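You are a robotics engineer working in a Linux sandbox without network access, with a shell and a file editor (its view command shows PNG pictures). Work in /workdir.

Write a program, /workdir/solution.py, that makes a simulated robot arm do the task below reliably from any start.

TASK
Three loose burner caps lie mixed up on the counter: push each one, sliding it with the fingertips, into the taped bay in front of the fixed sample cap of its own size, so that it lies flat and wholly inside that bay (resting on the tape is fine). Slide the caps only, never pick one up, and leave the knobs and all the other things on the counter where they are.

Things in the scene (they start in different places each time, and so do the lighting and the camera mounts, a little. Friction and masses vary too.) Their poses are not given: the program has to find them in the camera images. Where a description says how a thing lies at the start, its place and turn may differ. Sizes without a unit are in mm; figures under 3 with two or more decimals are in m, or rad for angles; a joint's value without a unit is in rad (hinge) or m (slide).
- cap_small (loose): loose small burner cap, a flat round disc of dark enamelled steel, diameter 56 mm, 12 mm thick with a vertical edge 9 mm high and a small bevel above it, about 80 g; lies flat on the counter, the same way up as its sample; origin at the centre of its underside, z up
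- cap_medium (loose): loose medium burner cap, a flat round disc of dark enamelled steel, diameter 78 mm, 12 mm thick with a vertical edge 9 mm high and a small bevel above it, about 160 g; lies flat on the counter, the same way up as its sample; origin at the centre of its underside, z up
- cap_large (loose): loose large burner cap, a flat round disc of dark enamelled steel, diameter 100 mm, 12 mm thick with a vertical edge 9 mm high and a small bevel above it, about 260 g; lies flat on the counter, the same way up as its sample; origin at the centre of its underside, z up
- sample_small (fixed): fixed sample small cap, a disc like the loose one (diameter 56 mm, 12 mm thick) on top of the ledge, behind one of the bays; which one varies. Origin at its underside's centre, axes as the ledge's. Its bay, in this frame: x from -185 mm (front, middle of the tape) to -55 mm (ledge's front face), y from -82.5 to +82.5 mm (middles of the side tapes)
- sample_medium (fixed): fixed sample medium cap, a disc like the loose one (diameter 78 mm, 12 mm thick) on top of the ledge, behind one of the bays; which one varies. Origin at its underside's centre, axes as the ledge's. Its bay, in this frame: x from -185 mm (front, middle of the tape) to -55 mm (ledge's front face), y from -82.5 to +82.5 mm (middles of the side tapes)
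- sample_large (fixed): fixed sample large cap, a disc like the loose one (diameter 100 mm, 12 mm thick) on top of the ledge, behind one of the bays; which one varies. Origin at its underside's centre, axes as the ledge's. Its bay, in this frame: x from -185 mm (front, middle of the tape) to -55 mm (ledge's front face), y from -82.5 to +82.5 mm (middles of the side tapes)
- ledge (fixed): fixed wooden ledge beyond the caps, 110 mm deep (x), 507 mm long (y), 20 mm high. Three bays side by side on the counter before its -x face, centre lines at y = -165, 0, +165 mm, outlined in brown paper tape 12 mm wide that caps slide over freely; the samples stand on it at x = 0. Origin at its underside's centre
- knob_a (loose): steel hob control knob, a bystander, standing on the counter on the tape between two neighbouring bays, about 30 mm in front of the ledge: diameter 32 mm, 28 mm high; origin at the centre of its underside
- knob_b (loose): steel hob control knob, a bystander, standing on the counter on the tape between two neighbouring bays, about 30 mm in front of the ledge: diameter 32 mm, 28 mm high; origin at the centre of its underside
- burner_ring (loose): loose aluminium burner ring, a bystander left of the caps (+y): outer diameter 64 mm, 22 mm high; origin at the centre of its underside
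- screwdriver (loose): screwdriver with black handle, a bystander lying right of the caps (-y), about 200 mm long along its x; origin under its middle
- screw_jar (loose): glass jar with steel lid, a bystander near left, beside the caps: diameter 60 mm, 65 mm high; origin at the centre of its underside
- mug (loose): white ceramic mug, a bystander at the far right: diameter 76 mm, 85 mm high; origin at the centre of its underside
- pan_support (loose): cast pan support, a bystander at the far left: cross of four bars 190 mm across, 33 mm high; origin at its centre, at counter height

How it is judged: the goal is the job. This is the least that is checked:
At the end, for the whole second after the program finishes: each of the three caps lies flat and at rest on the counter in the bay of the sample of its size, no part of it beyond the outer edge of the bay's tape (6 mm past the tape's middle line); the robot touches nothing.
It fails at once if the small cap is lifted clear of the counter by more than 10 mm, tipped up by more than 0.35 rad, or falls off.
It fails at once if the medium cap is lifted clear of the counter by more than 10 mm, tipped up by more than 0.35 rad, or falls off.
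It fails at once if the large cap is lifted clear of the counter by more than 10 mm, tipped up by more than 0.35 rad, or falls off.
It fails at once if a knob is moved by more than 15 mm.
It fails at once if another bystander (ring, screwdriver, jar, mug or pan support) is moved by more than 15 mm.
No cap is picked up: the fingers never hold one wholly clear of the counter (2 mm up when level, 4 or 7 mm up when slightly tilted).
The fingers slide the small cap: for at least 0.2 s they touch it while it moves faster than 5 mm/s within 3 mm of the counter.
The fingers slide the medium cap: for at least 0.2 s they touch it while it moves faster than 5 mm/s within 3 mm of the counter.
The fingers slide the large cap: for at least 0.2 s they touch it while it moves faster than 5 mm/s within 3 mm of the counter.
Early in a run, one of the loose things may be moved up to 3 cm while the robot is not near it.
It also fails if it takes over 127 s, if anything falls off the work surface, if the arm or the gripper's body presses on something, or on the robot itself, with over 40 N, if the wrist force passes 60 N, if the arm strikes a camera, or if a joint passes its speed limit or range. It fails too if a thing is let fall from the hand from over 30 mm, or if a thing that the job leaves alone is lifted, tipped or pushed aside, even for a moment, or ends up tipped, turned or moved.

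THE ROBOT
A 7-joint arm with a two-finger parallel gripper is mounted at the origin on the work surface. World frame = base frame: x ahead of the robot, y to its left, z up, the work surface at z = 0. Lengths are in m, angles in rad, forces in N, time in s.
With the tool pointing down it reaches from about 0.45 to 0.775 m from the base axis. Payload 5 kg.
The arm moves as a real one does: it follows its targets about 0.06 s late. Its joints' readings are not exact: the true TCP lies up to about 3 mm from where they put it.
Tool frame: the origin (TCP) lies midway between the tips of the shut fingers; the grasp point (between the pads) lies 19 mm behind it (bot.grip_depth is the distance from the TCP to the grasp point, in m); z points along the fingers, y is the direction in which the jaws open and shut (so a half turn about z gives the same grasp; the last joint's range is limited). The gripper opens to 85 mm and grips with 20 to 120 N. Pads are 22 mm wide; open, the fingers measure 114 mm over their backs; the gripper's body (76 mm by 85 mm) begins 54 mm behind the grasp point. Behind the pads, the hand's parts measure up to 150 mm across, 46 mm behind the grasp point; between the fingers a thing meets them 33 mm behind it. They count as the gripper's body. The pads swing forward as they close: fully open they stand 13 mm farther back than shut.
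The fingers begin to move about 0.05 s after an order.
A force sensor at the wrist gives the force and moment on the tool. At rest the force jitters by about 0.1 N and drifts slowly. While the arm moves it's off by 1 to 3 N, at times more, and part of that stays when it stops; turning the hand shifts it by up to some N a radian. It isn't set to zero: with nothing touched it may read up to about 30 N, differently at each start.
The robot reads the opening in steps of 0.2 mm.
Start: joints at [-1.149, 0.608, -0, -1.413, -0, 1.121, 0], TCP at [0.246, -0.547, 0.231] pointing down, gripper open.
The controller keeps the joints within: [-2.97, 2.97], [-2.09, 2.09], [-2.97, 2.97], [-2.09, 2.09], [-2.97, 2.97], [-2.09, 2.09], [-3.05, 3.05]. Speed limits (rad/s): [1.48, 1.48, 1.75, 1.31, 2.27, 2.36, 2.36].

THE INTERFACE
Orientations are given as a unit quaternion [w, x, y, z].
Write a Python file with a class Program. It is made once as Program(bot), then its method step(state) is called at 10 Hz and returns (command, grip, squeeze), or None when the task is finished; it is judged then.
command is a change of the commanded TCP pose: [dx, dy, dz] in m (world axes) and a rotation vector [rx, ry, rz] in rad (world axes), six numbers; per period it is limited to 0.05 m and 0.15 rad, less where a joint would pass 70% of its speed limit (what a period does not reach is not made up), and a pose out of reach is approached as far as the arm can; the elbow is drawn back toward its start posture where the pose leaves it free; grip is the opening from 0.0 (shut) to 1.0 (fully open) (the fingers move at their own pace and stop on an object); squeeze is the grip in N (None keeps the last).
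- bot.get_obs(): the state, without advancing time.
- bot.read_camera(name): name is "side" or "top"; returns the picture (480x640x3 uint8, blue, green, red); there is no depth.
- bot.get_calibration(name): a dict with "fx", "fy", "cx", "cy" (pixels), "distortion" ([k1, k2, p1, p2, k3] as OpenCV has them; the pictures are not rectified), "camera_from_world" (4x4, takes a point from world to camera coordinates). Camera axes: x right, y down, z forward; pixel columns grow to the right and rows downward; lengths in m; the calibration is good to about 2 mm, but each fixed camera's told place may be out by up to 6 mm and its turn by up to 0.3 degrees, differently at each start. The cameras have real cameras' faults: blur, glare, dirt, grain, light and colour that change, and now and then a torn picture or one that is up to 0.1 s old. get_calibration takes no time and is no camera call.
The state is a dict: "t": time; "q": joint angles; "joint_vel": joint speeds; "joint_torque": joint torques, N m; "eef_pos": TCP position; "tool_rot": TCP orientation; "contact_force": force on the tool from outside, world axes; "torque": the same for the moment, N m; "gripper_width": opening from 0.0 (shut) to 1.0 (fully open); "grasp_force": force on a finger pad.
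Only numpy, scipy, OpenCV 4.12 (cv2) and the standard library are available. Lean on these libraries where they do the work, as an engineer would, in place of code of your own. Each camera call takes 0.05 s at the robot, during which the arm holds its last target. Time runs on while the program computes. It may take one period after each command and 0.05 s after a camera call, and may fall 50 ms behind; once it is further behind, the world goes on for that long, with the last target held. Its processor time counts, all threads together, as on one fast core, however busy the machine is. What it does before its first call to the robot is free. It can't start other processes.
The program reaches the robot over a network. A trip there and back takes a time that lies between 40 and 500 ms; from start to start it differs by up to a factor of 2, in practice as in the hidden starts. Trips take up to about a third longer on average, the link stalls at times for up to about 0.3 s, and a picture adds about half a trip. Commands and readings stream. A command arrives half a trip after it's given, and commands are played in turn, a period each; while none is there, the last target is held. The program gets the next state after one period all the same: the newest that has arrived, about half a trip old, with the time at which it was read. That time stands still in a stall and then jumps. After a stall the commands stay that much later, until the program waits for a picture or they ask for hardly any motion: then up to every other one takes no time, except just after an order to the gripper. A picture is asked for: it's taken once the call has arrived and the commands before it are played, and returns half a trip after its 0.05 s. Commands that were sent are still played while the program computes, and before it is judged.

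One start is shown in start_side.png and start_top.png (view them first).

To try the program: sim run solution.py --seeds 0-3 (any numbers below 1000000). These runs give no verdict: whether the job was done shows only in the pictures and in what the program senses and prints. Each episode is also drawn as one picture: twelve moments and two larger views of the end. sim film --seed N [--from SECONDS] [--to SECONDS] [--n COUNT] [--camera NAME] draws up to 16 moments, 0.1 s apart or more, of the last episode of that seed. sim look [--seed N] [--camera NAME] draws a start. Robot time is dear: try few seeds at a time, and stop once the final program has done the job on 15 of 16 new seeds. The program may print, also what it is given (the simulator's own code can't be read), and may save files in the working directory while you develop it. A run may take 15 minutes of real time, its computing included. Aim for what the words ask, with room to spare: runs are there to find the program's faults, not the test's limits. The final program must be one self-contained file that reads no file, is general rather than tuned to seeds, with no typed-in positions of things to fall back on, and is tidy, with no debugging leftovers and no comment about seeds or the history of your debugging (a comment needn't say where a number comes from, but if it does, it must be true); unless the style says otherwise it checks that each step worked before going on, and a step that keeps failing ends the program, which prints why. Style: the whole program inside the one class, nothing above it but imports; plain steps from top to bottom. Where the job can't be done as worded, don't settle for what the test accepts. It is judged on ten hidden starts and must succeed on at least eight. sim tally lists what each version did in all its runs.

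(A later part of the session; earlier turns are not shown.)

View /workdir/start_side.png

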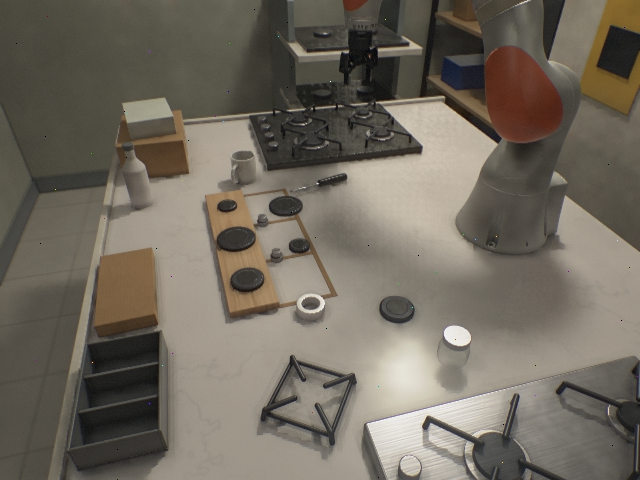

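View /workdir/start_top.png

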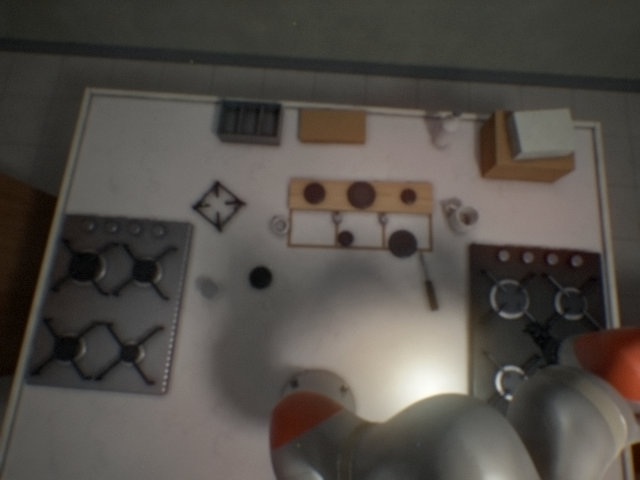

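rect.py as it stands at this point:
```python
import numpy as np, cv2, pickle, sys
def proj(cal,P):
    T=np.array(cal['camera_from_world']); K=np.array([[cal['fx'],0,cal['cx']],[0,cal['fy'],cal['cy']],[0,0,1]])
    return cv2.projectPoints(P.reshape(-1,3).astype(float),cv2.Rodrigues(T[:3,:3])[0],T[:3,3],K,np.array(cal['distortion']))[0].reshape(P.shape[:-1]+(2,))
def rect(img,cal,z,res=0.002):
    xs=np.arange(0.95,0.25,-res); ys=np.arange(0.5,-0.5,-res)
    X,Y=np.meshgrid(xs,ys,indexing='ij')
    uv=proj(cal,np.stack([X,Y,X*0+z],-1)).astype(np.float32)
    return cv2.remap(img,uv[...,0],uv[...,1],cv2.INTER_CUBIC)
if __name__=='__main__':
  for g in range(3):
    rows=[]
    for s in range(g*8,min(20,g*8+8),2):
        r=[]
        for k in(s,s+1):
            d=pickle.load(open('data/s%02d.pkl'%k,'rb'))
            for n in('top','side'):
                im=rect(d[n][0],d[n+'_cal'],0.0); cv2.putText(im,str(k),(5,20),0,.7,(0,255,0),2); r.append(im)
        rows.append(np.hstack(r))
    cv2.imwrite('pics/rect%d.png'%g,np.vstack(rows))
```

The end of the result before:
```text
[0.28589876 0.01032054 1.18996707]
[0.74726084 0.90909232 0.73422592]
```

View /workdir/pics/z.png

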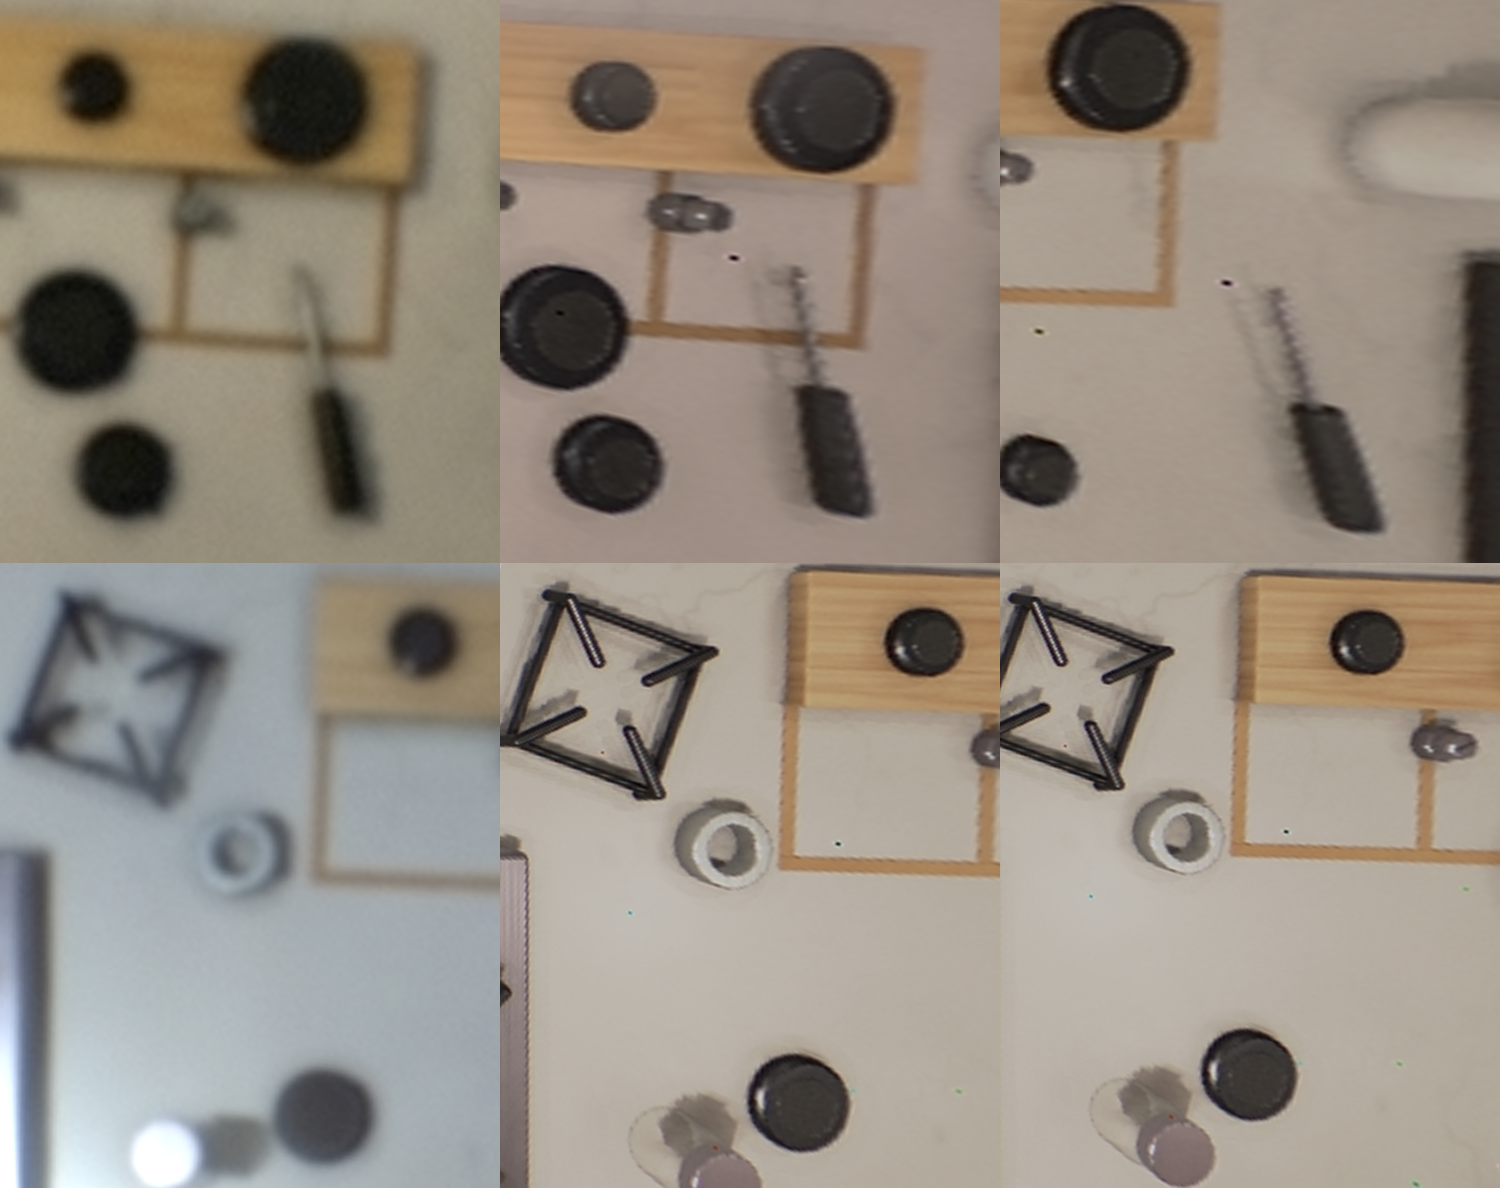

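```bash
cd /workdir; cat > per.py <<'E'
import itertools
import cv2
import numpy as np
from scipy.ndimage import maximum_filter


class Per:
    CAPS = {"small": 0.028, "medium": 0.039, "large": 0.050}
    # Upright round things: (radius, height of the underside, height of the upper edge)
    ROUND = {"ring": (0.032, 0.0, 0.022), "jar": (0.030, 0.0, 0.065), "mug": (0.038, 0.0, 0.085),
             "knob_a": (0.016, 0.0, 0.014), "knob_b": (0.016, 0.0, 0.014)}
    def __init__(self):
        self.shift = {"top": np.zeros(2), "side": np.zeros(2)}

    def view(self, name, picture, cal):
        K = np.array([[cal["fx"], 0, cal["cx"]], [0, cal["fy"], cal["cy"]], [0, 0, 1]])
        T = np.asarray(cal["camera_from_world"])
        grey = cv2.transform(picture.astype(np.float32), np.array([[0.1, 0.35, 0.55]]))
        grey = cv2.undistort(cv2.medianBlur(grey, 3), K, np.asarray(cal["distortion"]))
        grey = np.log(cv2.GaussianBlur(grey, (0, 0), 0.9) + 0.3 * np.median(grey))
        slope = np.dstack([cv2.Sobel(grey, -1, 1, 0), cv2.Sobel(grey, -1, 0, 1)]) / 8
        power = cv2.GaussianBlur((slope ** 2).sum(2), (0, 0), 3)
        edges = slope / np.sqrt(power + 0.012 ** 2)[..., None]
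        return dict(name=name, edges=edges.astype(np.float32), P=K @ T[:3], eye=-T[:3, :3].T @ T[:3, 3])

    def outline(self, thing, eye, turn):
        """Points, outward normals, dark flag; eye relative to the thing"""
        parts = []
        def rim(radius, z, dark, n, keep=None):
            a = np.arange(n) * 2 * np.pi / n
            out = np.c_[np.cos(a), np.sin(a), 0 * a]
            points = radius * out
            points[:, 2] = z
            near = out[:, :2] @ eye[:2] > 0
            chosen = {None: np.ones(n, bool), "near": near, "far": ~near}[keep]
            parts.append((points[chosen], out[chosen], np.full(chosen.sum(), dark)))
        def rod(a, b, radius, dark, n):
            c, s = np.cos(turn), np.sin(turn)
            R = np.array([[c, -s, 0], [s, c, 0], [0, 0, 1]])
            a, b = R @ a, R @ b
            out = np.cross(b - a, eye); out /= np.linalg.norm(out)
            flat = np.cross(b - a, [0, 0, 1]); flat /= np.linalg.norm(flat)
            axis = np.linspace(a, b, 2 * n + 1)[1::2]
            for sign in (1, -1):
                parts.append((axis + sign * radius * out, np.tile(sign * flat, (n, 1)), np.full(n, dark)))
        kind, _, size = thing.partition("_")
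        if kind in ("cap", "sample"):
            z = 0.02 * (kind == "sample")
            rim(self.CAPS[size], z, True, 32, "near")
            rim(self.CAPS[size], z + 0.009, True, 32, "far")
        elif kind == "ring":
            rim(0.032, 0.022, False, 24); rim(0.019, 0.022, False, 16); rim(0.032, 0, False, 24, "near")
        elif kind == "jar":
            rim(0.029, 0.065, False, 32); rim(0.030, 0, False, 20, "near")
        elif kind == "mug":
            rim(0.038, 0.085, False, 24); rim(0.032, 0.085, False, 16); rim(0.038, 0, False, 24, "near")
        elif kind == "knob":
            rim(0.016, 0, False, 24, "near"); rim(0.015, 0.014, False, 16)
        elif kind == "screwdriver":
            rod([-0.05, 0, 0.013], [0.05, 0, 0.013], 0.013, True, 7)
            rod([0.05, 0, 0.013], [0.15, 0, 0.013], 0.005, False, 5)
            for sign in (1, -1):
                e = sign * np.array([np.cos(turn), np.sin(turn), 0])
                parts.append((np.tile(0.05 * e + [0, 0, 0.013], (2, 1)), np.tile(e, (2, 1)), np.full(2, True)))
        elif kind == "pan":
            corners = [[0.088, 0, 0.005], [0, 0.088, 0.005], [-0.088, 0, 0.005], [0, -0.088, 0.005]]
            for i in range(4):
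                rod(corners[i - 1], corners[i], 0.006, True, 4)
        return [np.concatenate(p) for p in zip(*parts)]

    def match(self, view, thing, centre, reach, step, turns=(0.0,)):
        """Score (turn, x, y)"""
        xs, ys = [c + step * np.arange(-round(r / step), round(r / step) + 1) for c, r in zip(centre, reach)]
        places = np.stack(np.meshgrid(xs, ys, indexing="ij"), -1)
        seen = np.c_[places.reshape(-1, 2) + self.shift[view["name"]], np.zeros(len(xs) * len(ys))].astype(np.float32)
        middle = np.r_[centre[:2], 0]
        project = lambda p: cv2.perspectiveTransform(p, view["P"])
        scores = []
        for turn in turns:
            points, out, dark = self.outline(thing, view["eye"] - middle, turn)
            along = np.cross([0, 0, 1], out)
            t = (project((middle + points + 0.001 * along)[None]) - project((middle + points)[None]))[0]
            t = (t / np.linalg.norm(t, axis=1, keepdims=True)).astype(np.float32)
            pixels = project(seen[:, None] + points.astype(np.float32))
            g = cv2.remap(view["edges"], pixels, None, cv2.INTER_LINEAR)
            across = g[..., 1] * t[:, 0] - g[..., 0] * t[:, 1]
            slant = np.abs(g[..., 0] * t[:, 0] + g[..., 1] * t[:, 1])
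            scores.append((np.where(dark, across, np.abs(across)) - np.where(dark, 0.5, 1.0).astype(np.float32) * slant).mean(1))
        return np.reshape(scores, (len(turns), len(xs), len(ys))), places

    def find(self, views, thing, centre, reach, step, turns=(0.0,), slack=1, avoid=()):
        total = 0
        for view in views:
            score, places = self.match(view, thing, centre, reach, step, turns)
            total = total + maximum_filter(score, (1, slack, slack)) / len(views)
        for place, radius in avoid:
            total[:, np.linalg.norm(places - place[:2], axis=2) < radius] = -1
        k, i, j = np.unravel_index(total.argmax(), total.shape)
        best = total[k, i, j]
        t2 = total.copy(); t2[:, np.linalg.norm(places - places[i, j], axis=2) < 0.025] = -1
        self.second = t2.max()
        return np.r_[places[i, j], turns[k]], best
E
cat > tper.py <<'E'
import pickle,time,sys,glob,numpy as np,cv2
from per import Per
from rect import rect
cv2.setNumThreads(1)
ims=[]
for f in sorted(glob.glob('data/s*.pkl')):
    d=pickle.load(open(f,'rb')); p=Per(); t0=time.process_time()
    V=[p.view(n,d[n][0],d[n+'_cal']) for n in('top','side')]
    res={};msg='';diffs=[];av=[]
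    for kind in('sample','cap'):
      for s in('large','medium','small'):
        th=kind+'_'+s
        q,sc=p.find(V,th,(0.56,0),(0.27,0.38),0.005,slack=3 if kind=='sample' else 1,avoid=av); sec=p.second
        pp=[p.find([v],th,q,(0.014,0.014),0.001) for v in V]
        dd=pp[0][0][:2]-pp[1][0][:2];diffs.append(dd)
        res[th]=(pp[0][0]+pp[1][0])/2; av.append((res[th],p.CAPS[s]+0.02))
        msg+=' %s%s %.2f/%.2f(%.2f,%.2f)[%d,%d]'%(kind[0],s[0],sc,sec,pp[0][1],pp[1][1],*np.round(dd*1000))
      if kind=='sample':
        m=np.median(diffs,0); p.shift['top']=m/2;p.shift['side']=-m/2
    S=sorted([res['sample_'+s][:2] for s in p.CAPS],key=lambda a:a[1])
    ey=(S[2]-S[0]);L=np.linalg.norm(ey);ey/=L;ex=np.array([ey[1],-ey[0]]);o=np.mean(S,0)
    msg+='\n   L %.1f mid %.1f rmin %.3f'%(L*1000,np.linalg.norm(S[1]-o)*1500,min(np.hypot(*res['cap_'+s][:2]) for s in p.CAPS))
    for th,c,r,st,tu in[('ring',(0.52,0.3),(0.25,0.2),.004,(0,)),('jar',(0.45,0.3),(0.22,0.2),.004,(0,)),('mug',(0.68,-.38),(0.2,0.17),.004,(0,)),
        ('knob_a',o-.085*ex+.0825*ey,(.035,.035),.002,(0,)),('knob_b',o-.085*ex-.0825*ey,(.035,.035),.002,(0,)),
        ('screwdriver',(0.48,-0.3),(0.2,0.16),.008,np.radians(np.arange(0,360,10))),('pan',(0.68,0.38),(0.17,0.14),.006,np.radians(np.arange(0,90,7.5)))]:
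        q,sc=p.find(V,th,c,r,st,tu,avoid=av);sec=p.second
        if len(tu)>1: tu=q[2]+np.radians(np.r_[-8:9:2,172:189:2])
        q,sc2=p.find(V,th,q,(.01,.01),.002,tu)
        res[th]=q; msg+=' %s %.2f/%.2f>%.2f'%(th[:6],sc,sec,sc2)
        if th in('ring','jar'): av.append((q,0.05))
        if 'knob' in th: msg+=str(np.round([(q[:2]-c)@ex*1e3,(q[:2]-c)@ey*1e3]))
    print(f[5:8],'%.2fs'%(time.process_time()-t0),msg)
    row=[]
    for v in V:
        n=v['name'];im=d[n][0].astype(np.float32);im=np.clip(im*150/np.median(im[150:350,200:450]),0,255).astype(np.uint8)
        im=cv2.resize(im,None,fx=2,fy=2)
        for th,q in res.items():
            P=p.outline(th,v['eye']-np.r_[q[:2],0],q[2])[0]+np.r_[q[:2]+p.shift[n],0]
            for u in cv2.perspectiveTransform(P[None],v['P'])[0]: cv2.circle(im,(int(u[0]*2+1),int(u[1]*2+1)),1,(0,255,0),-1)
        row.append(cv2.resize(im[300:680,360:1000],(500,297)) if n=='top' else cv2.resize(im[280:960,340:1040],(306,297)))
    cv2.putText(row[0],f[5:8],(5,20),0,.7,(0,0,255),2)
    ims.append(np.hstack(row))
for g in range(2):
    cv2.imwrite('pics/det%d.png'%g,np.vstack([np.hstack(ims[i:i+2]) for i in range(g*10,g*10+10,2)]))
E
python3 tper.py
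```

```text
s00 0.56s  sl 1.38/0.80(1.33,1.50)[7,-7] sm 1.28/0.83(1.32,1.53)[7,-5] ss 1.32/0.73(1.31,1.53)[5,-8] cl 1.33/0.61(1.30,1.54)[-1,3] cm 1.38/0.77(1.41,1.56)[-2,3] cs 1.40/0.84(1.38,1.50)[-4,0]
   L 328.5 mid 0.3 rmin 0.447 ring 0.59/0.42>0.59 jar 0.44/0.37>0.44 mug 0.63/0.32>0.63 knob_a 0.57/0.19>0.57[ 2. -2.] knob_b 0.65/0.21>0.65[2. 2.] screwd 0.95/0.66>1.04 pan 0.44/0.20>0.51
s01 0.49s  sl 1.42/1.10(1.37,1.55)[-4,6] sm 1.43/1.07(1.36,1.58)[-5,8] ss 1.43/1.04(1.34,1.59)[-4,7] cl 1.39/0.54(1.39,1.55)[-1,0] cm 1.42/1.06(1.39,1.57)[0,0] cs 1.29/0.85(1.29,1.46)[-1,0]
   L 329.8 mid 0.2 rmin 0.465 ring 0.81/0.35>0.81 jar 0.58/0.36>0.60 mug 0.61/0.39>0.62 knob_a 0.69/0.25>0.69[-4.  0.] knob_b 0.58/0.29>0.58[-2. -4.] screwd 1.07/0.70>1.07 pan 0.40/0.17>0.50
s02 0.48s  sl 1.41/0.71(1.32,1.59)[-2,-14] sm 1.38/0.71(1.34,1.54)[0,-9] ss 1.37/0.81(1.25,1.59)[-2,-12] cl 1.35/0.58(1.29,1.50)[-3,-1] cm 1.32/0.61(1.32,1.51)[-5,-1] cs 1.36/0.79(1.36,1.50)[-2,3]
   L 329.2 mid 0.6 rmin 0.449 ring 0.67/0.62>0.68 jar 0.56/0.50>0.57 mug 0.49/0.27>0.50 knob_a 0.74/0.26>0.74[2. 2.] knob_b 0.63/0.23>0.63[-6. -4.] screwd 0.80/0.53>0.91 pan 0.50/0.25>0.59
s03 0.48s  sl 1.42/0.82(1.33,1.63)[1,-2] sm 1.41/0.89(1.40,1.62)[2,1] ss 1.44/0.87(1.43,1.57)[1,-3] cl 1.44/0.63(1.36,1.57)[1,-1] cm 1.42/0.71(1.46,1.60)[0,0] cs 1.31/0.67(1.21,1.49)[0,2]
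   L 333.0 mid 0.2 rmin 0.438 ring 0.68/0.40>0.74 jar 0.49/0.40>0.50 mug 0.71/0.27>0.72 knob_a 0.55/0.23>0.55[-6. -4.] knob_b 0.68/0.12>0.68[-6.  0.] screwd 0.88/0.73>1.13 pan 0.57/0.22>0.61
s04 0.49s  sl 1.31/0.76(1.35,1.45)[-7,-7] sm 1.34/0.83(1.34,1.52)[-8,-8] ss 1.37/0.77(1.35,1.48)[-11,-8] cl 1.40/0.56(1.33,1.49)[0,2] cm 1.39/0.70(1.33,1.53)[1,4] cs 1.24/0.54(1.26,1.33)[-1,2]
   L 327.3 mid 0.3 rmin 0.452 ring 0.60/0.44>0.61 jar 0.74/0.32>0.74 mug 0.68/0.30>0.71 knob_a 0.50/0.28>0.50[4. 0.] knob_b 0.49/0.31>0.49[ 0. -2.] screwd 0.95/0.71>1.06 pan 0.49/0.26>0.51
s05 0.50s  sl 1.41/0.89(1.38,1.54)[-3,-3] sm 1.45/0.85(1.45,1.54)[-2,-4] ss 1.35/0.81(1.35,1.51)[-2,-3] cl 1.44/0.50(1.36,1.57)[-1,0] cm 1.43/0.61(1.45,1.52)[1,2] cs 1.37/0.89(1.36,1.52)[-2,1]
   L 328.2 mid 0.6 rmin 0.422 ring 0.60/0.34>0.62 jar 0.63/0.30>0.62 mug 0.66/0.27>0.66 knob_a 0.81/0.20>0.81[ 0. -2.] knob_b 0.71/0.22>0.71[ 4. -4.] screwd 1.02/0.71>1.02 pan 0.56/0.27>0.67
s06 0.50s  sl 1.35/0.79(1.28,1.59)[-1,-3] sm 1.38/0.81(1.32,1.57)[-3,-4] ss 1.33/0.77(1.32,1.53)[-3,-4] cl 1.42/0.59(1.34,1.60)[1,-3] cm 1.38/0.78(1.37,1.54)[3,-3] cs 1.29/0.72(1.20,1.45)[1,-2]
   L 330.6 mid 0.2 rmin 0.427 ring 0.74/0.35>0.74 jar 0.54/0.35>0.54 mug 0.78/0.30>0.80 knob_a 0.60/0.29>0.60[-2. -0.] knob_b 0.58/0.32>0.58[ 2. -4.] screwd 0.96/0.66>1.00 pan 0.44/0.43>0.50
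s07 0.50s  sl 1.29/0.84(1.13,1.58)[-5,-3] sm 1.44/0.81(1.41,1.61)[-4,-3] ss 1.40/0.79(1.40,1.63)[-5,-3] cl 1.45/0.63(1.42,1.62)[0,0] cm 1.37/0.81(1.39,1.54)[-1,-1] cs 1.34/0.60(1.26,1.50)[0,1]
   L 330.3 mid 0.5 rmin 0.469 ring 0.70/0.35>0.70 jar 0.66/0.32>0.68 mug 0.63/0.30>0.63 knob_a 0.40/0.18>0.40[-4. -4.] knob_b 0.45/0.17>0.45[-10.  -4.] screwd 0.79/0.65>1.02 pan 0.34/0.19>0.35
s08 0.49s  sl 1.45/1.19(1.44,1.63)[5,5] sm 1.39/1.25(1.29,1.60)[4,5] ss 1.37/1.14(1.28,1.55)[3,6] cl 1.37/0.58(1.38,1.49)[2,1] cm 1.40/0.57(1.36,1.65)[2,3] cs 1.33/0.55(1.21,1.58)[2,2]
   L 331.8 mid 0.4 rmin 0.425 ring 0.69/0.35>0.71 jar 0.44/0.25>0.44 mug 0.67/0.32>0.67 knob_a 0.32/0.29>0.32[-8. -4.] knob_b 0.42/0.35>0.42[-2.  0.] screwd 0.91/0.70>0.97 pan 0.61/0.23>0.70
s09 0.50s  sl 1.30/0.73(1.37,1.47)[3,-17] sm 1.33/0.69(1.40,1.51)[4,-14] ss 1.42/0.71(1.38,1.50)[5,-11] cl 1.33/0.54(1.40,1.53)[-5,1] cm 1.40/0.66(1.37,1.51)[-4,-1] cs 1.28/0.68(1.33,1.50)[-2,5]
   L 327.3 mid 0.0 rmin 0.431 ring 0.61/0.29>0.64 jar 0.38/0.36>0.41 mug 0.51/0.32>0.51 knob_a 0.63/0.22>0.63[ 2. -2.] knob_b 0.66/0.33>0.66[0. 2.] screwd 0.82/0.60>0.96 pan 0.46/0.24>0.55
s10 0.51s  sl 1.40/0.83(1.29,1.59)[0,-12] sm 1.35/0.78(1.33,1.58)[0,-11] ss 1.39/0.74(1.31,1.56)[-1,-12] cl 1.39/0.64(1.40,1.62)[1,4] cm 1.34/0.78(1.32,1.51)[-2,2] cs 1.22/0.79(1.24,1.48)[0,2]
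   L 329.0 mid 0.3 rmin 0.471 ring 0.61/0.34>0.63 jar 0.68/0.45>0.70 mug 0.62/0.42>0.63 knob_a 0.54/0.23>0.54[4. 0.] knob_b 0.63/0.32>0.63[-2.  2.] screwd 0.98/0.66>1.11 pan 0.64/0.28>0.64
s11 0.53s  sl 1.45/0.99(1.34,1.63)[-11,4] sm 1.46/0.91(1.37,1.60)[-12,4] ss 1.39/0.96(1.40,1.59)[-12,4] cl 1.39/0.61(1.38,1.60)[0,-1] cm 1.45/0.62(1.40,1.58)[1,0] cs 1.49/0.58(1.39,1.62)[1,0]
   L 330.8 mid 0.2 rmin 0.441 ring 0.66/0.29>0.67 jar 0.63/0.28>0.65 mug 0.47/0.26>0.47 knob_a 0.43/0.22>0.43[2. 0.] knob_b 0.53/0.35>0.53[-6.  2.] screwd 0.85/0.74>0.95 pan 0.47/0.23>0.57
s12 0.52s  sl 1.21/1.01(1.32,1.43)[-12,-20] sm 1.15/1.08(1.39,0.96)[-3,4] ss 1.22/1.01(1.39,1.20)[-4,3] cl 0.72/0.58(1.37,0.29)[8,11] cm 1.35/0.83(1.36,1.47)[2,2] cs 1.29/0.72(1.29,1.40)[3,0]
   L 382.8 mid 172.6 rmin 0.515 ring 0.80/0.38>0.90 jar 0.59/0.38>0.60 mug 0.70/0.33>0.70 knob_a 0.15/0.09>0.16[13. -8.] knob_b 0.26/0.08>0.25[27. 14.] screwd 0.84/0.63>0.85 pan 0.48/0.21>0.49
s13 0.50s  sl 1.43/1.26(1.40,1.65)[9,3] sm 1.48/1.11(1.42,1.64)[8,4] ss 1.42/1.11(1.37,1.57)[8,4] cl 1.56/0.57(1.49,1.70)[1,2] cm 1.44/0.54(1.34,1.57)[-1,1] cs 1.31/0.77(1.31,1.54)[1,1]
   L 331.3 mid 0.0 rmin 0.444 ring 0.83/0.45>0.84 jar 0.80/0.34>0.83 mug 0.52/0.28>0.52 knob_a 0.50/0.25>0.50[ 0. -2.] knob_b 0.62/0.29>0.62[ 4. -4.] screwd 0.93/0.61>1.04 pan 0.61/0.20>0.69
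s14 0.52s  sl 1.45/1.09(1.41,1.55)[-5,6] sm 1.44/1.04(1.32,1.64)[-5,6] ss 1.47/0.97(1.43,1.59)[-5,6] cl 1.38/0.62(1.44,1.58)[-2,-1] cm 1.36/0.74(1.43,1.53)[-2,-1] cs 1.37/0.87(1.40,1.56)[-2,-1]
   L 330.6 mid 0.0 rmin 0.431 ring 0.85/0.36>0.93 jar 0.51/0.39>0.55 mug 0.69/0.33>0.71 knob_a 0.49/0.20>0.49[-8.  8.] knob_b 0.52/0.22>0.52[-16.  -1.] screwd 0.86/0.64>1.05 pan 0.55/0.18>0.58
s15 0.51s  sl 1.43/0.97(1.38,1.58)[3,-2] sm 1.40/0.92(1.46,1.53)[3,0] ss 1.40/0.91(1.46,1.53)[3,-2] cl 1.48/0.57(1.49,1.61)[-1,-1] cm 1.37/0.67(1.37,1.51)[-1,-1] cs 1.34/0.79(1.33,1.49)[-2,0]
   L 329.9 mid 0.7 rmin 0.451 ring 0.74/0.34>0.77 jar 0.46/0.43>0.48 mug 0.88/0.35>0.87 knob_a 0.53/0.21>0.53[-4. -0.] knob_b 0.51/0.25>0.51[-6.  4.] screwd 0.84/0.66>0.98 pan 0.41/0.20>0.48
s16 0.51s  sl 1.11/0.95(1.36,1.00)[-7,1] sm 1.31/1.00(1.44,1.44)[-8,3] ss 1.45/0.88(1.46,1.50)[-8,3] cl 1.44/0.58(1.39,1.56)[0,0] cm 1.28/0.76(1.31,1.54)[1,-1] cs 1.41/0.85(1.39,1.54)[0,0]
   L 330.1 mid 1.2 rmin 0.430 ring 0.82/0.45>0.82 jar 0.73/0.28>0.76 mug 0.74/0.31>0.76 knob_a 0.49/0.18>0.49[2. 4.] knob_b 0.48/0.20>0.48[-2.  4.] screwd 0.96/0.59>1.02 pan 0.46/0.27>0.56
s17 0.52s  sl 1.40/1.26(1.35,1.63)[-7,14] sm 1.40/1.22(1.36,1.63)[-7,10] ss 1.39/1.22(1.34,1.59)[-7,12] cl 1.45/0.56(1.37,1.68)[1,0] cm 1.35/0.76(1.36,1.60)[2,-3] cs 1.39/0.79(1.32,1.63)[1,-1]
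   L 331.1 mid 0.5 rmin 0.483 ring 0.75/0.38>0.75 jar 0.62/0.36>0.63 mug 0.52/0.31>0.55 knob_a 0.75/0.25>0.75[6. 0.] knob_b 0.73/0.28>0.73[-4. -2.] screwd 0.94/0.65>0.97 pan 0.71/0.27>0.83
s18 0.50s  sl 1.37/0.79(1.38,1.44)[0,-8] sm 1.41/0.72(1.38,1.55)[-1,-9] ss 1.39/0.77(1.40,1.55)[-1,-10] cl 1.38/0.48(1.35,1.50)[-1,0] cm 1.32/0.79(1.32,1.51)[1,0] cs 1.32/0.84(1.31,1.52)[0,1]
   L 327.7 mid 0.8 rmin 0.454 ring 0.71/0.34>0.71 jar 0.59/0.46>0.56 mug 0.76/0.33>0.79 knob_a 0.66/0.21>0.66[ 4. -2.] knob_b 0.59/0.31>0.59[-0.  2.] screwd 0.92/0.72>1.01 pan 0.42/0.23>0.47
s19 0.50s  sl 1.22/1.15(1.42,1.34)[-4,9] sm 1.32/1.14(1.43,1.44)[-5,8] ss 1.38/1.15(1.41,1.45)[-4,8] cl 1.44/0.64(1.42,1.55)[1,0] cm 1.31/0.68(1.37,1.53)[0,-2] cs 1.44/0.77(1.37,1.52)[1,-1]
   L 329.2 mid 0.6 rmin 0.498 ring 0.74/0.39>0.74 jar 0.63/0.34>0.66 mug 0.70/0.32>0.71 knob_a 0.44/0.27>0.44[-8. -1.] knob_b 0.51/0.26>0.51[4. 2.] screwd 0.88/0.68>0.92 pan 0.42/0.18>0.47
```

View /workdir/pics/det0.png

View /workdir/pics/det1.png

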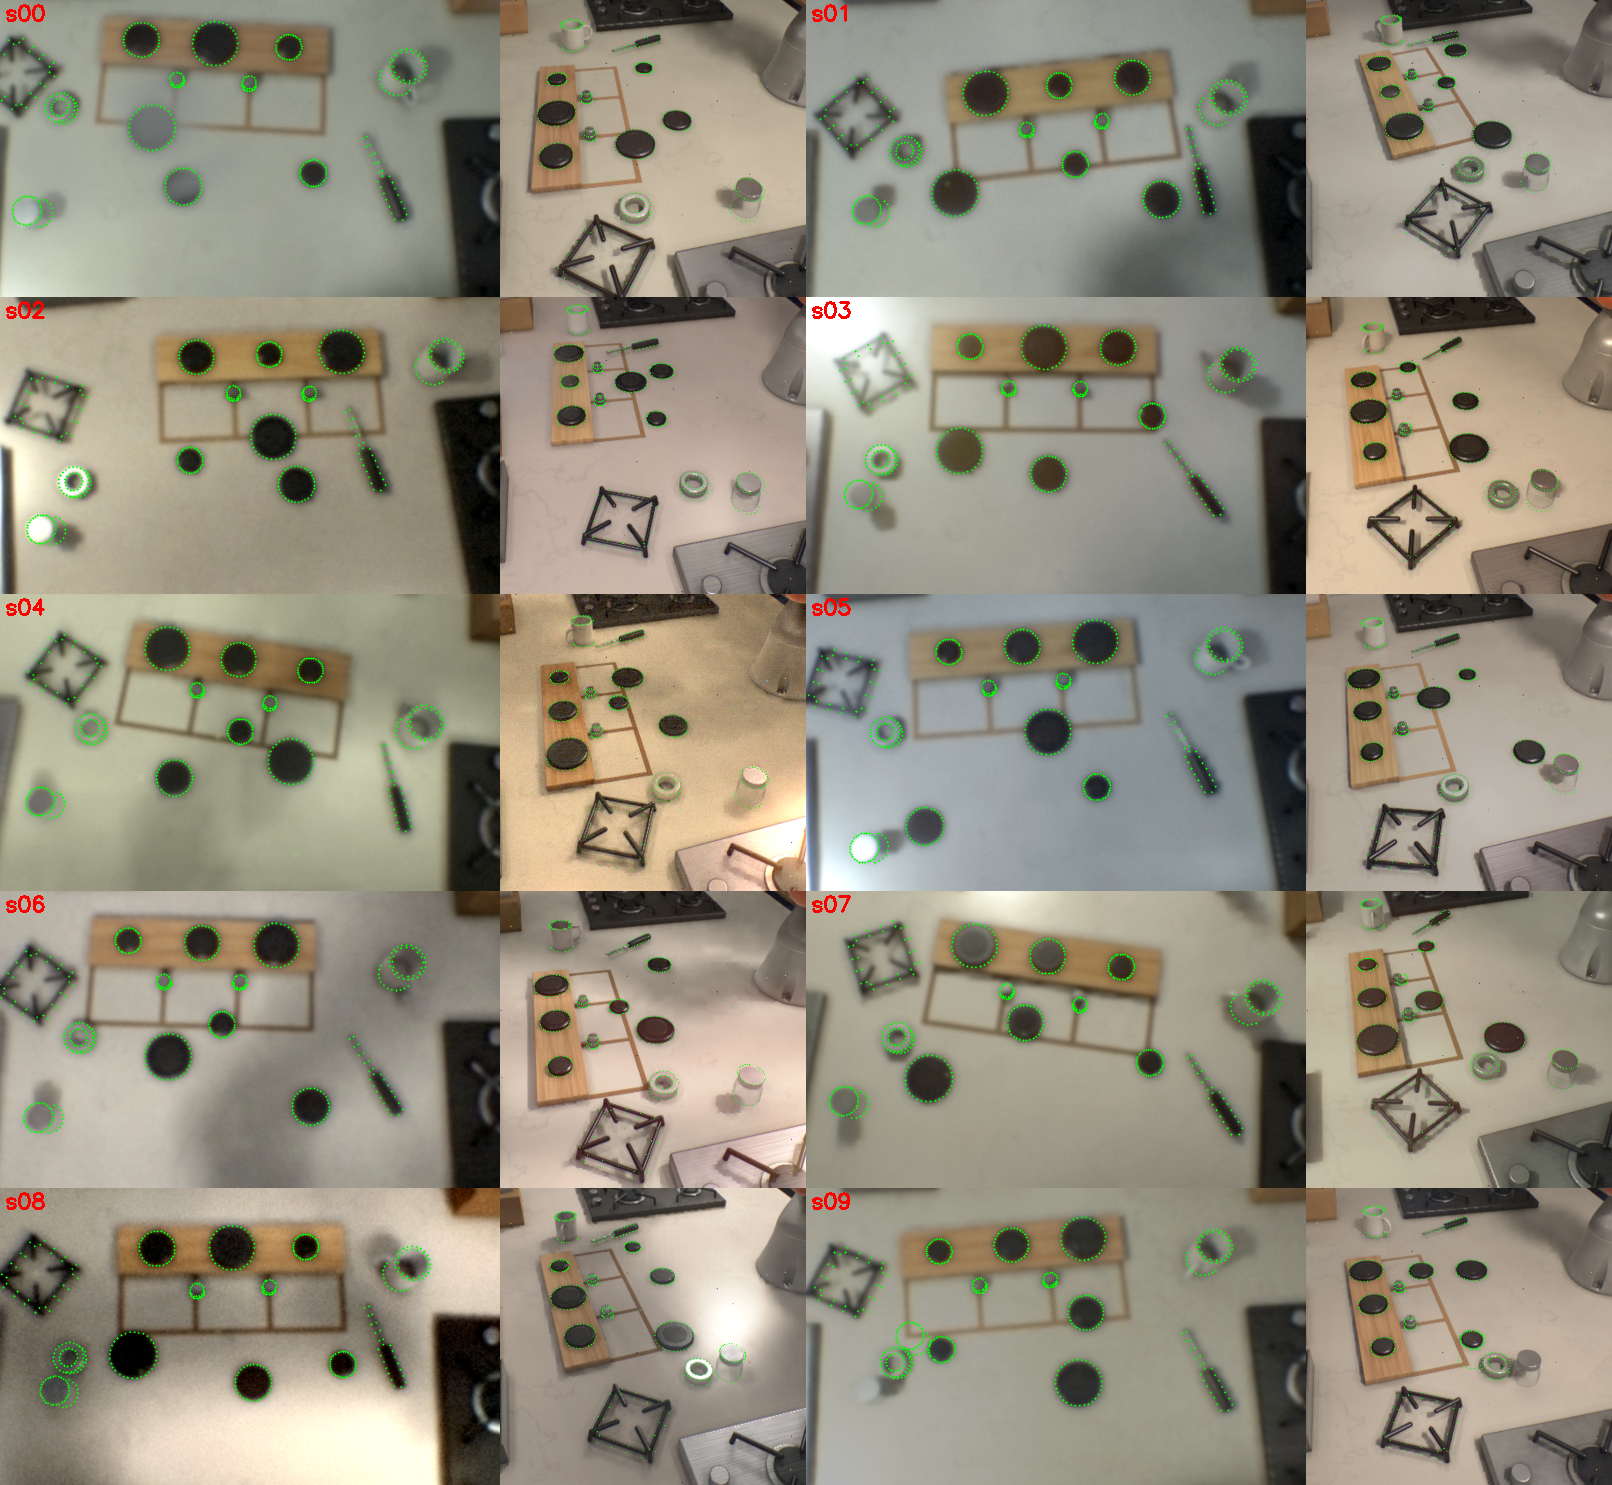

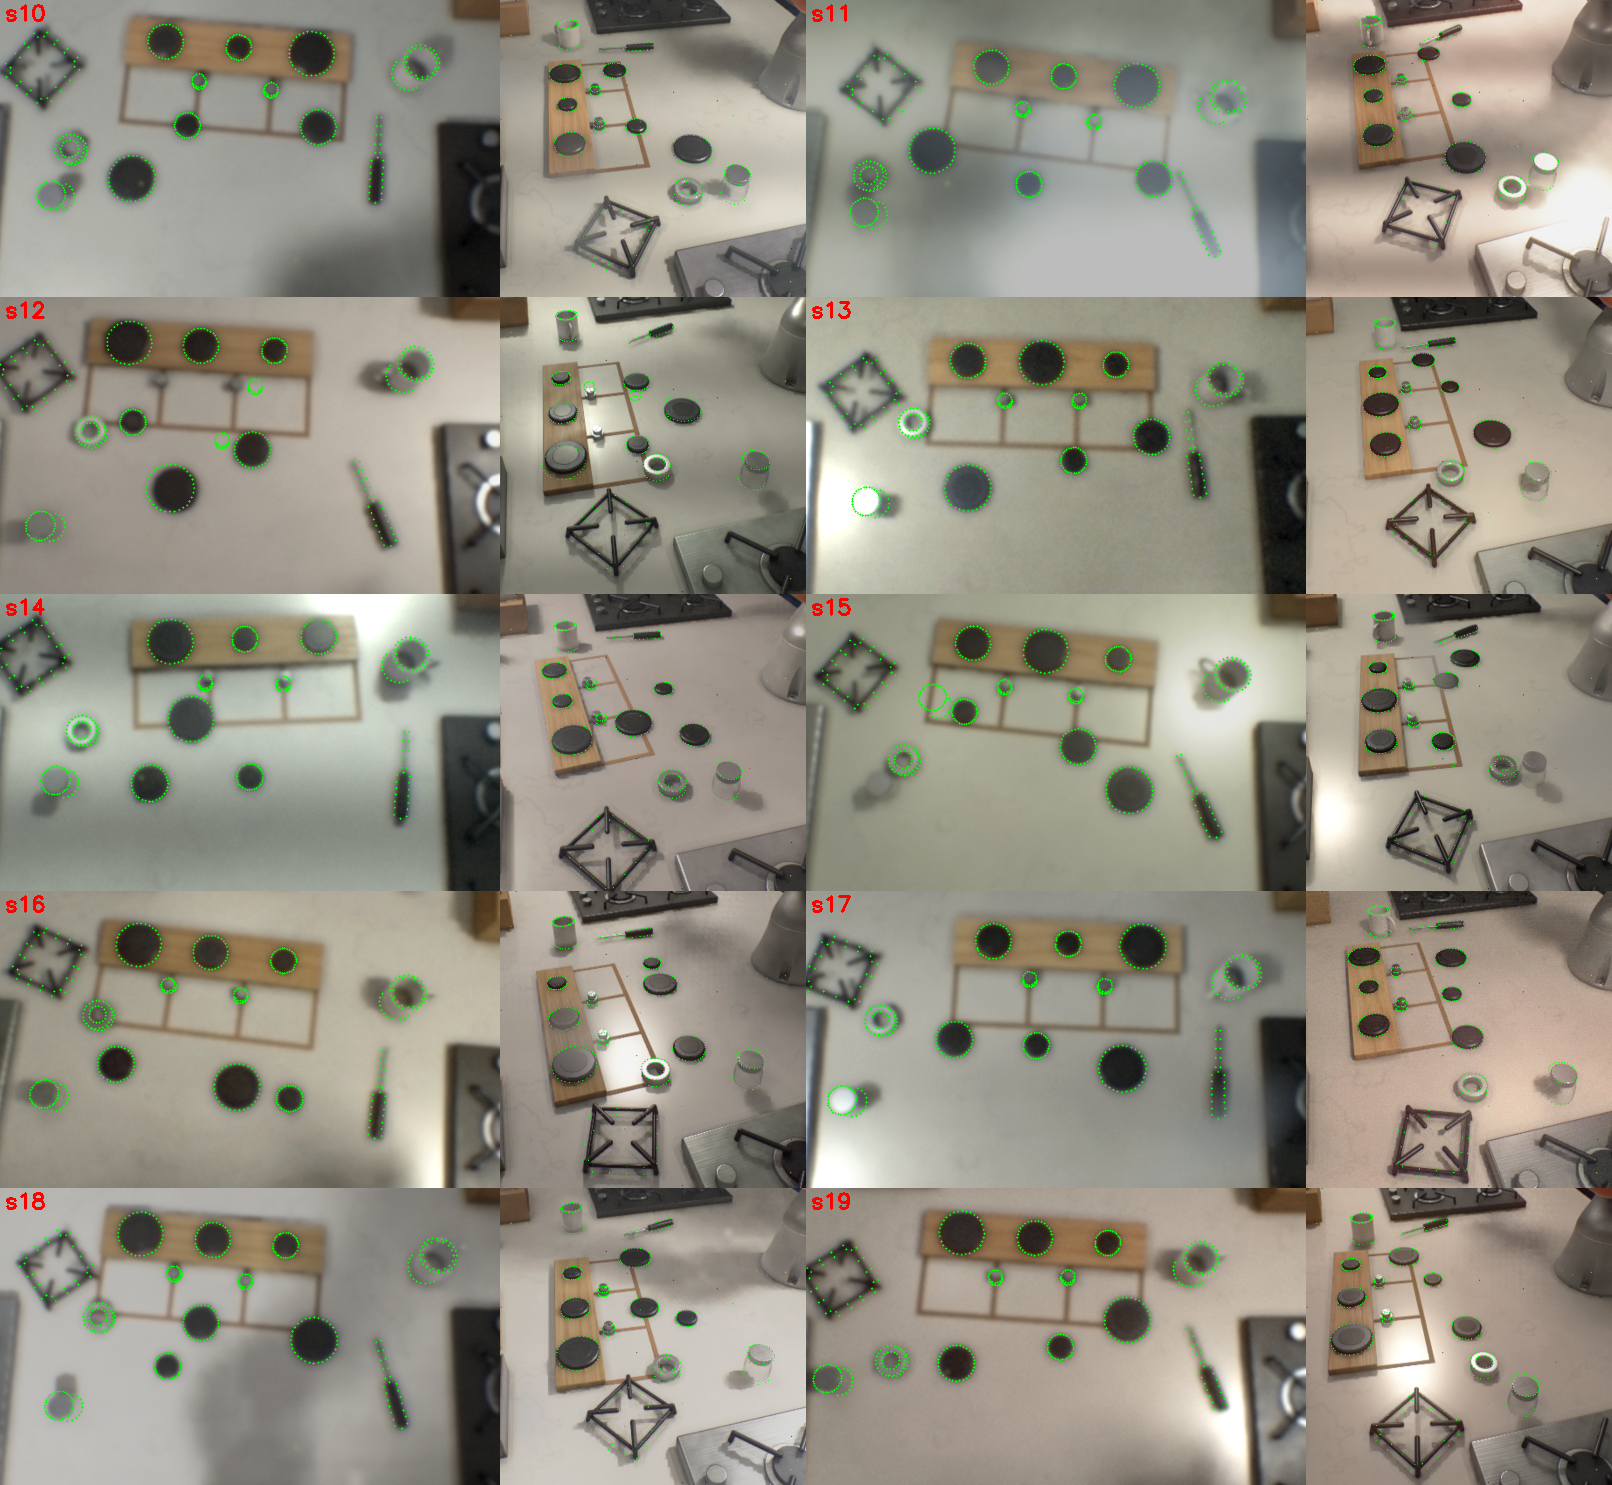

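```bash
cd /workdir; cat > z2.py <<'E'
import pickle,numpy as np,cv2
from per import Per
rows=[]
for s in(0,5,13,16):
    d=pickle.load(open('data/s%02d.pkl'%s,'rb')); p=Per()
    V=[p.view(n,d[n][0],d[n+'_cal']) for n in('top','side')]
    v=V[1];row=[]
    for th,c,r,st,tu,w in[('ring',(0.52,0.33),(0.1,0.1),.004,(0,),25),('jar',(0.37,0.37),(0.09,0.07),.004,(0,),35),('mug',(0.68,-.42),(0.1,0.1),.004,(0,),28),('pan',(0.68,0.38),(0.17,0.14),.004,np.radians(np.arange(0,90,4)),62)]:
        q,sc=p.find([v],th,c,r,st,tu); q,sc=p.find([v],th,q,(.006,.006),.001,q[2]+np.radians(np.arange(-3,4)))
        P=p.outline(th,v['eye']-np.r_[q[:2],0],q[2])[0]+np.r_[q[:2],0]
        U=cv2.perspectiveTransform(P[None],v['P'])[0];m=U.mean(0);k=400/(2*w)
        M=np.array([[k,0,200-k*m[0]],[0,k,200-k*m[1]]])
        im=cv2.warpAffine(np.mean(d['side'],0).astype(np.uint8),M,(400,400),flags=cv2.INTER_CUBIC)
        for u in U: cv2.circle(im,tuple(np.int32(M@np.r_[u,1]).tolist()),2,(0,255,0),-1)
        row.append(im)
    rows.append(np.hstack(row))
cv2.imwrite('pics/z.png',np.vstack(rows))
E
python3 z2.py
```

View /workdir/pics/z.png

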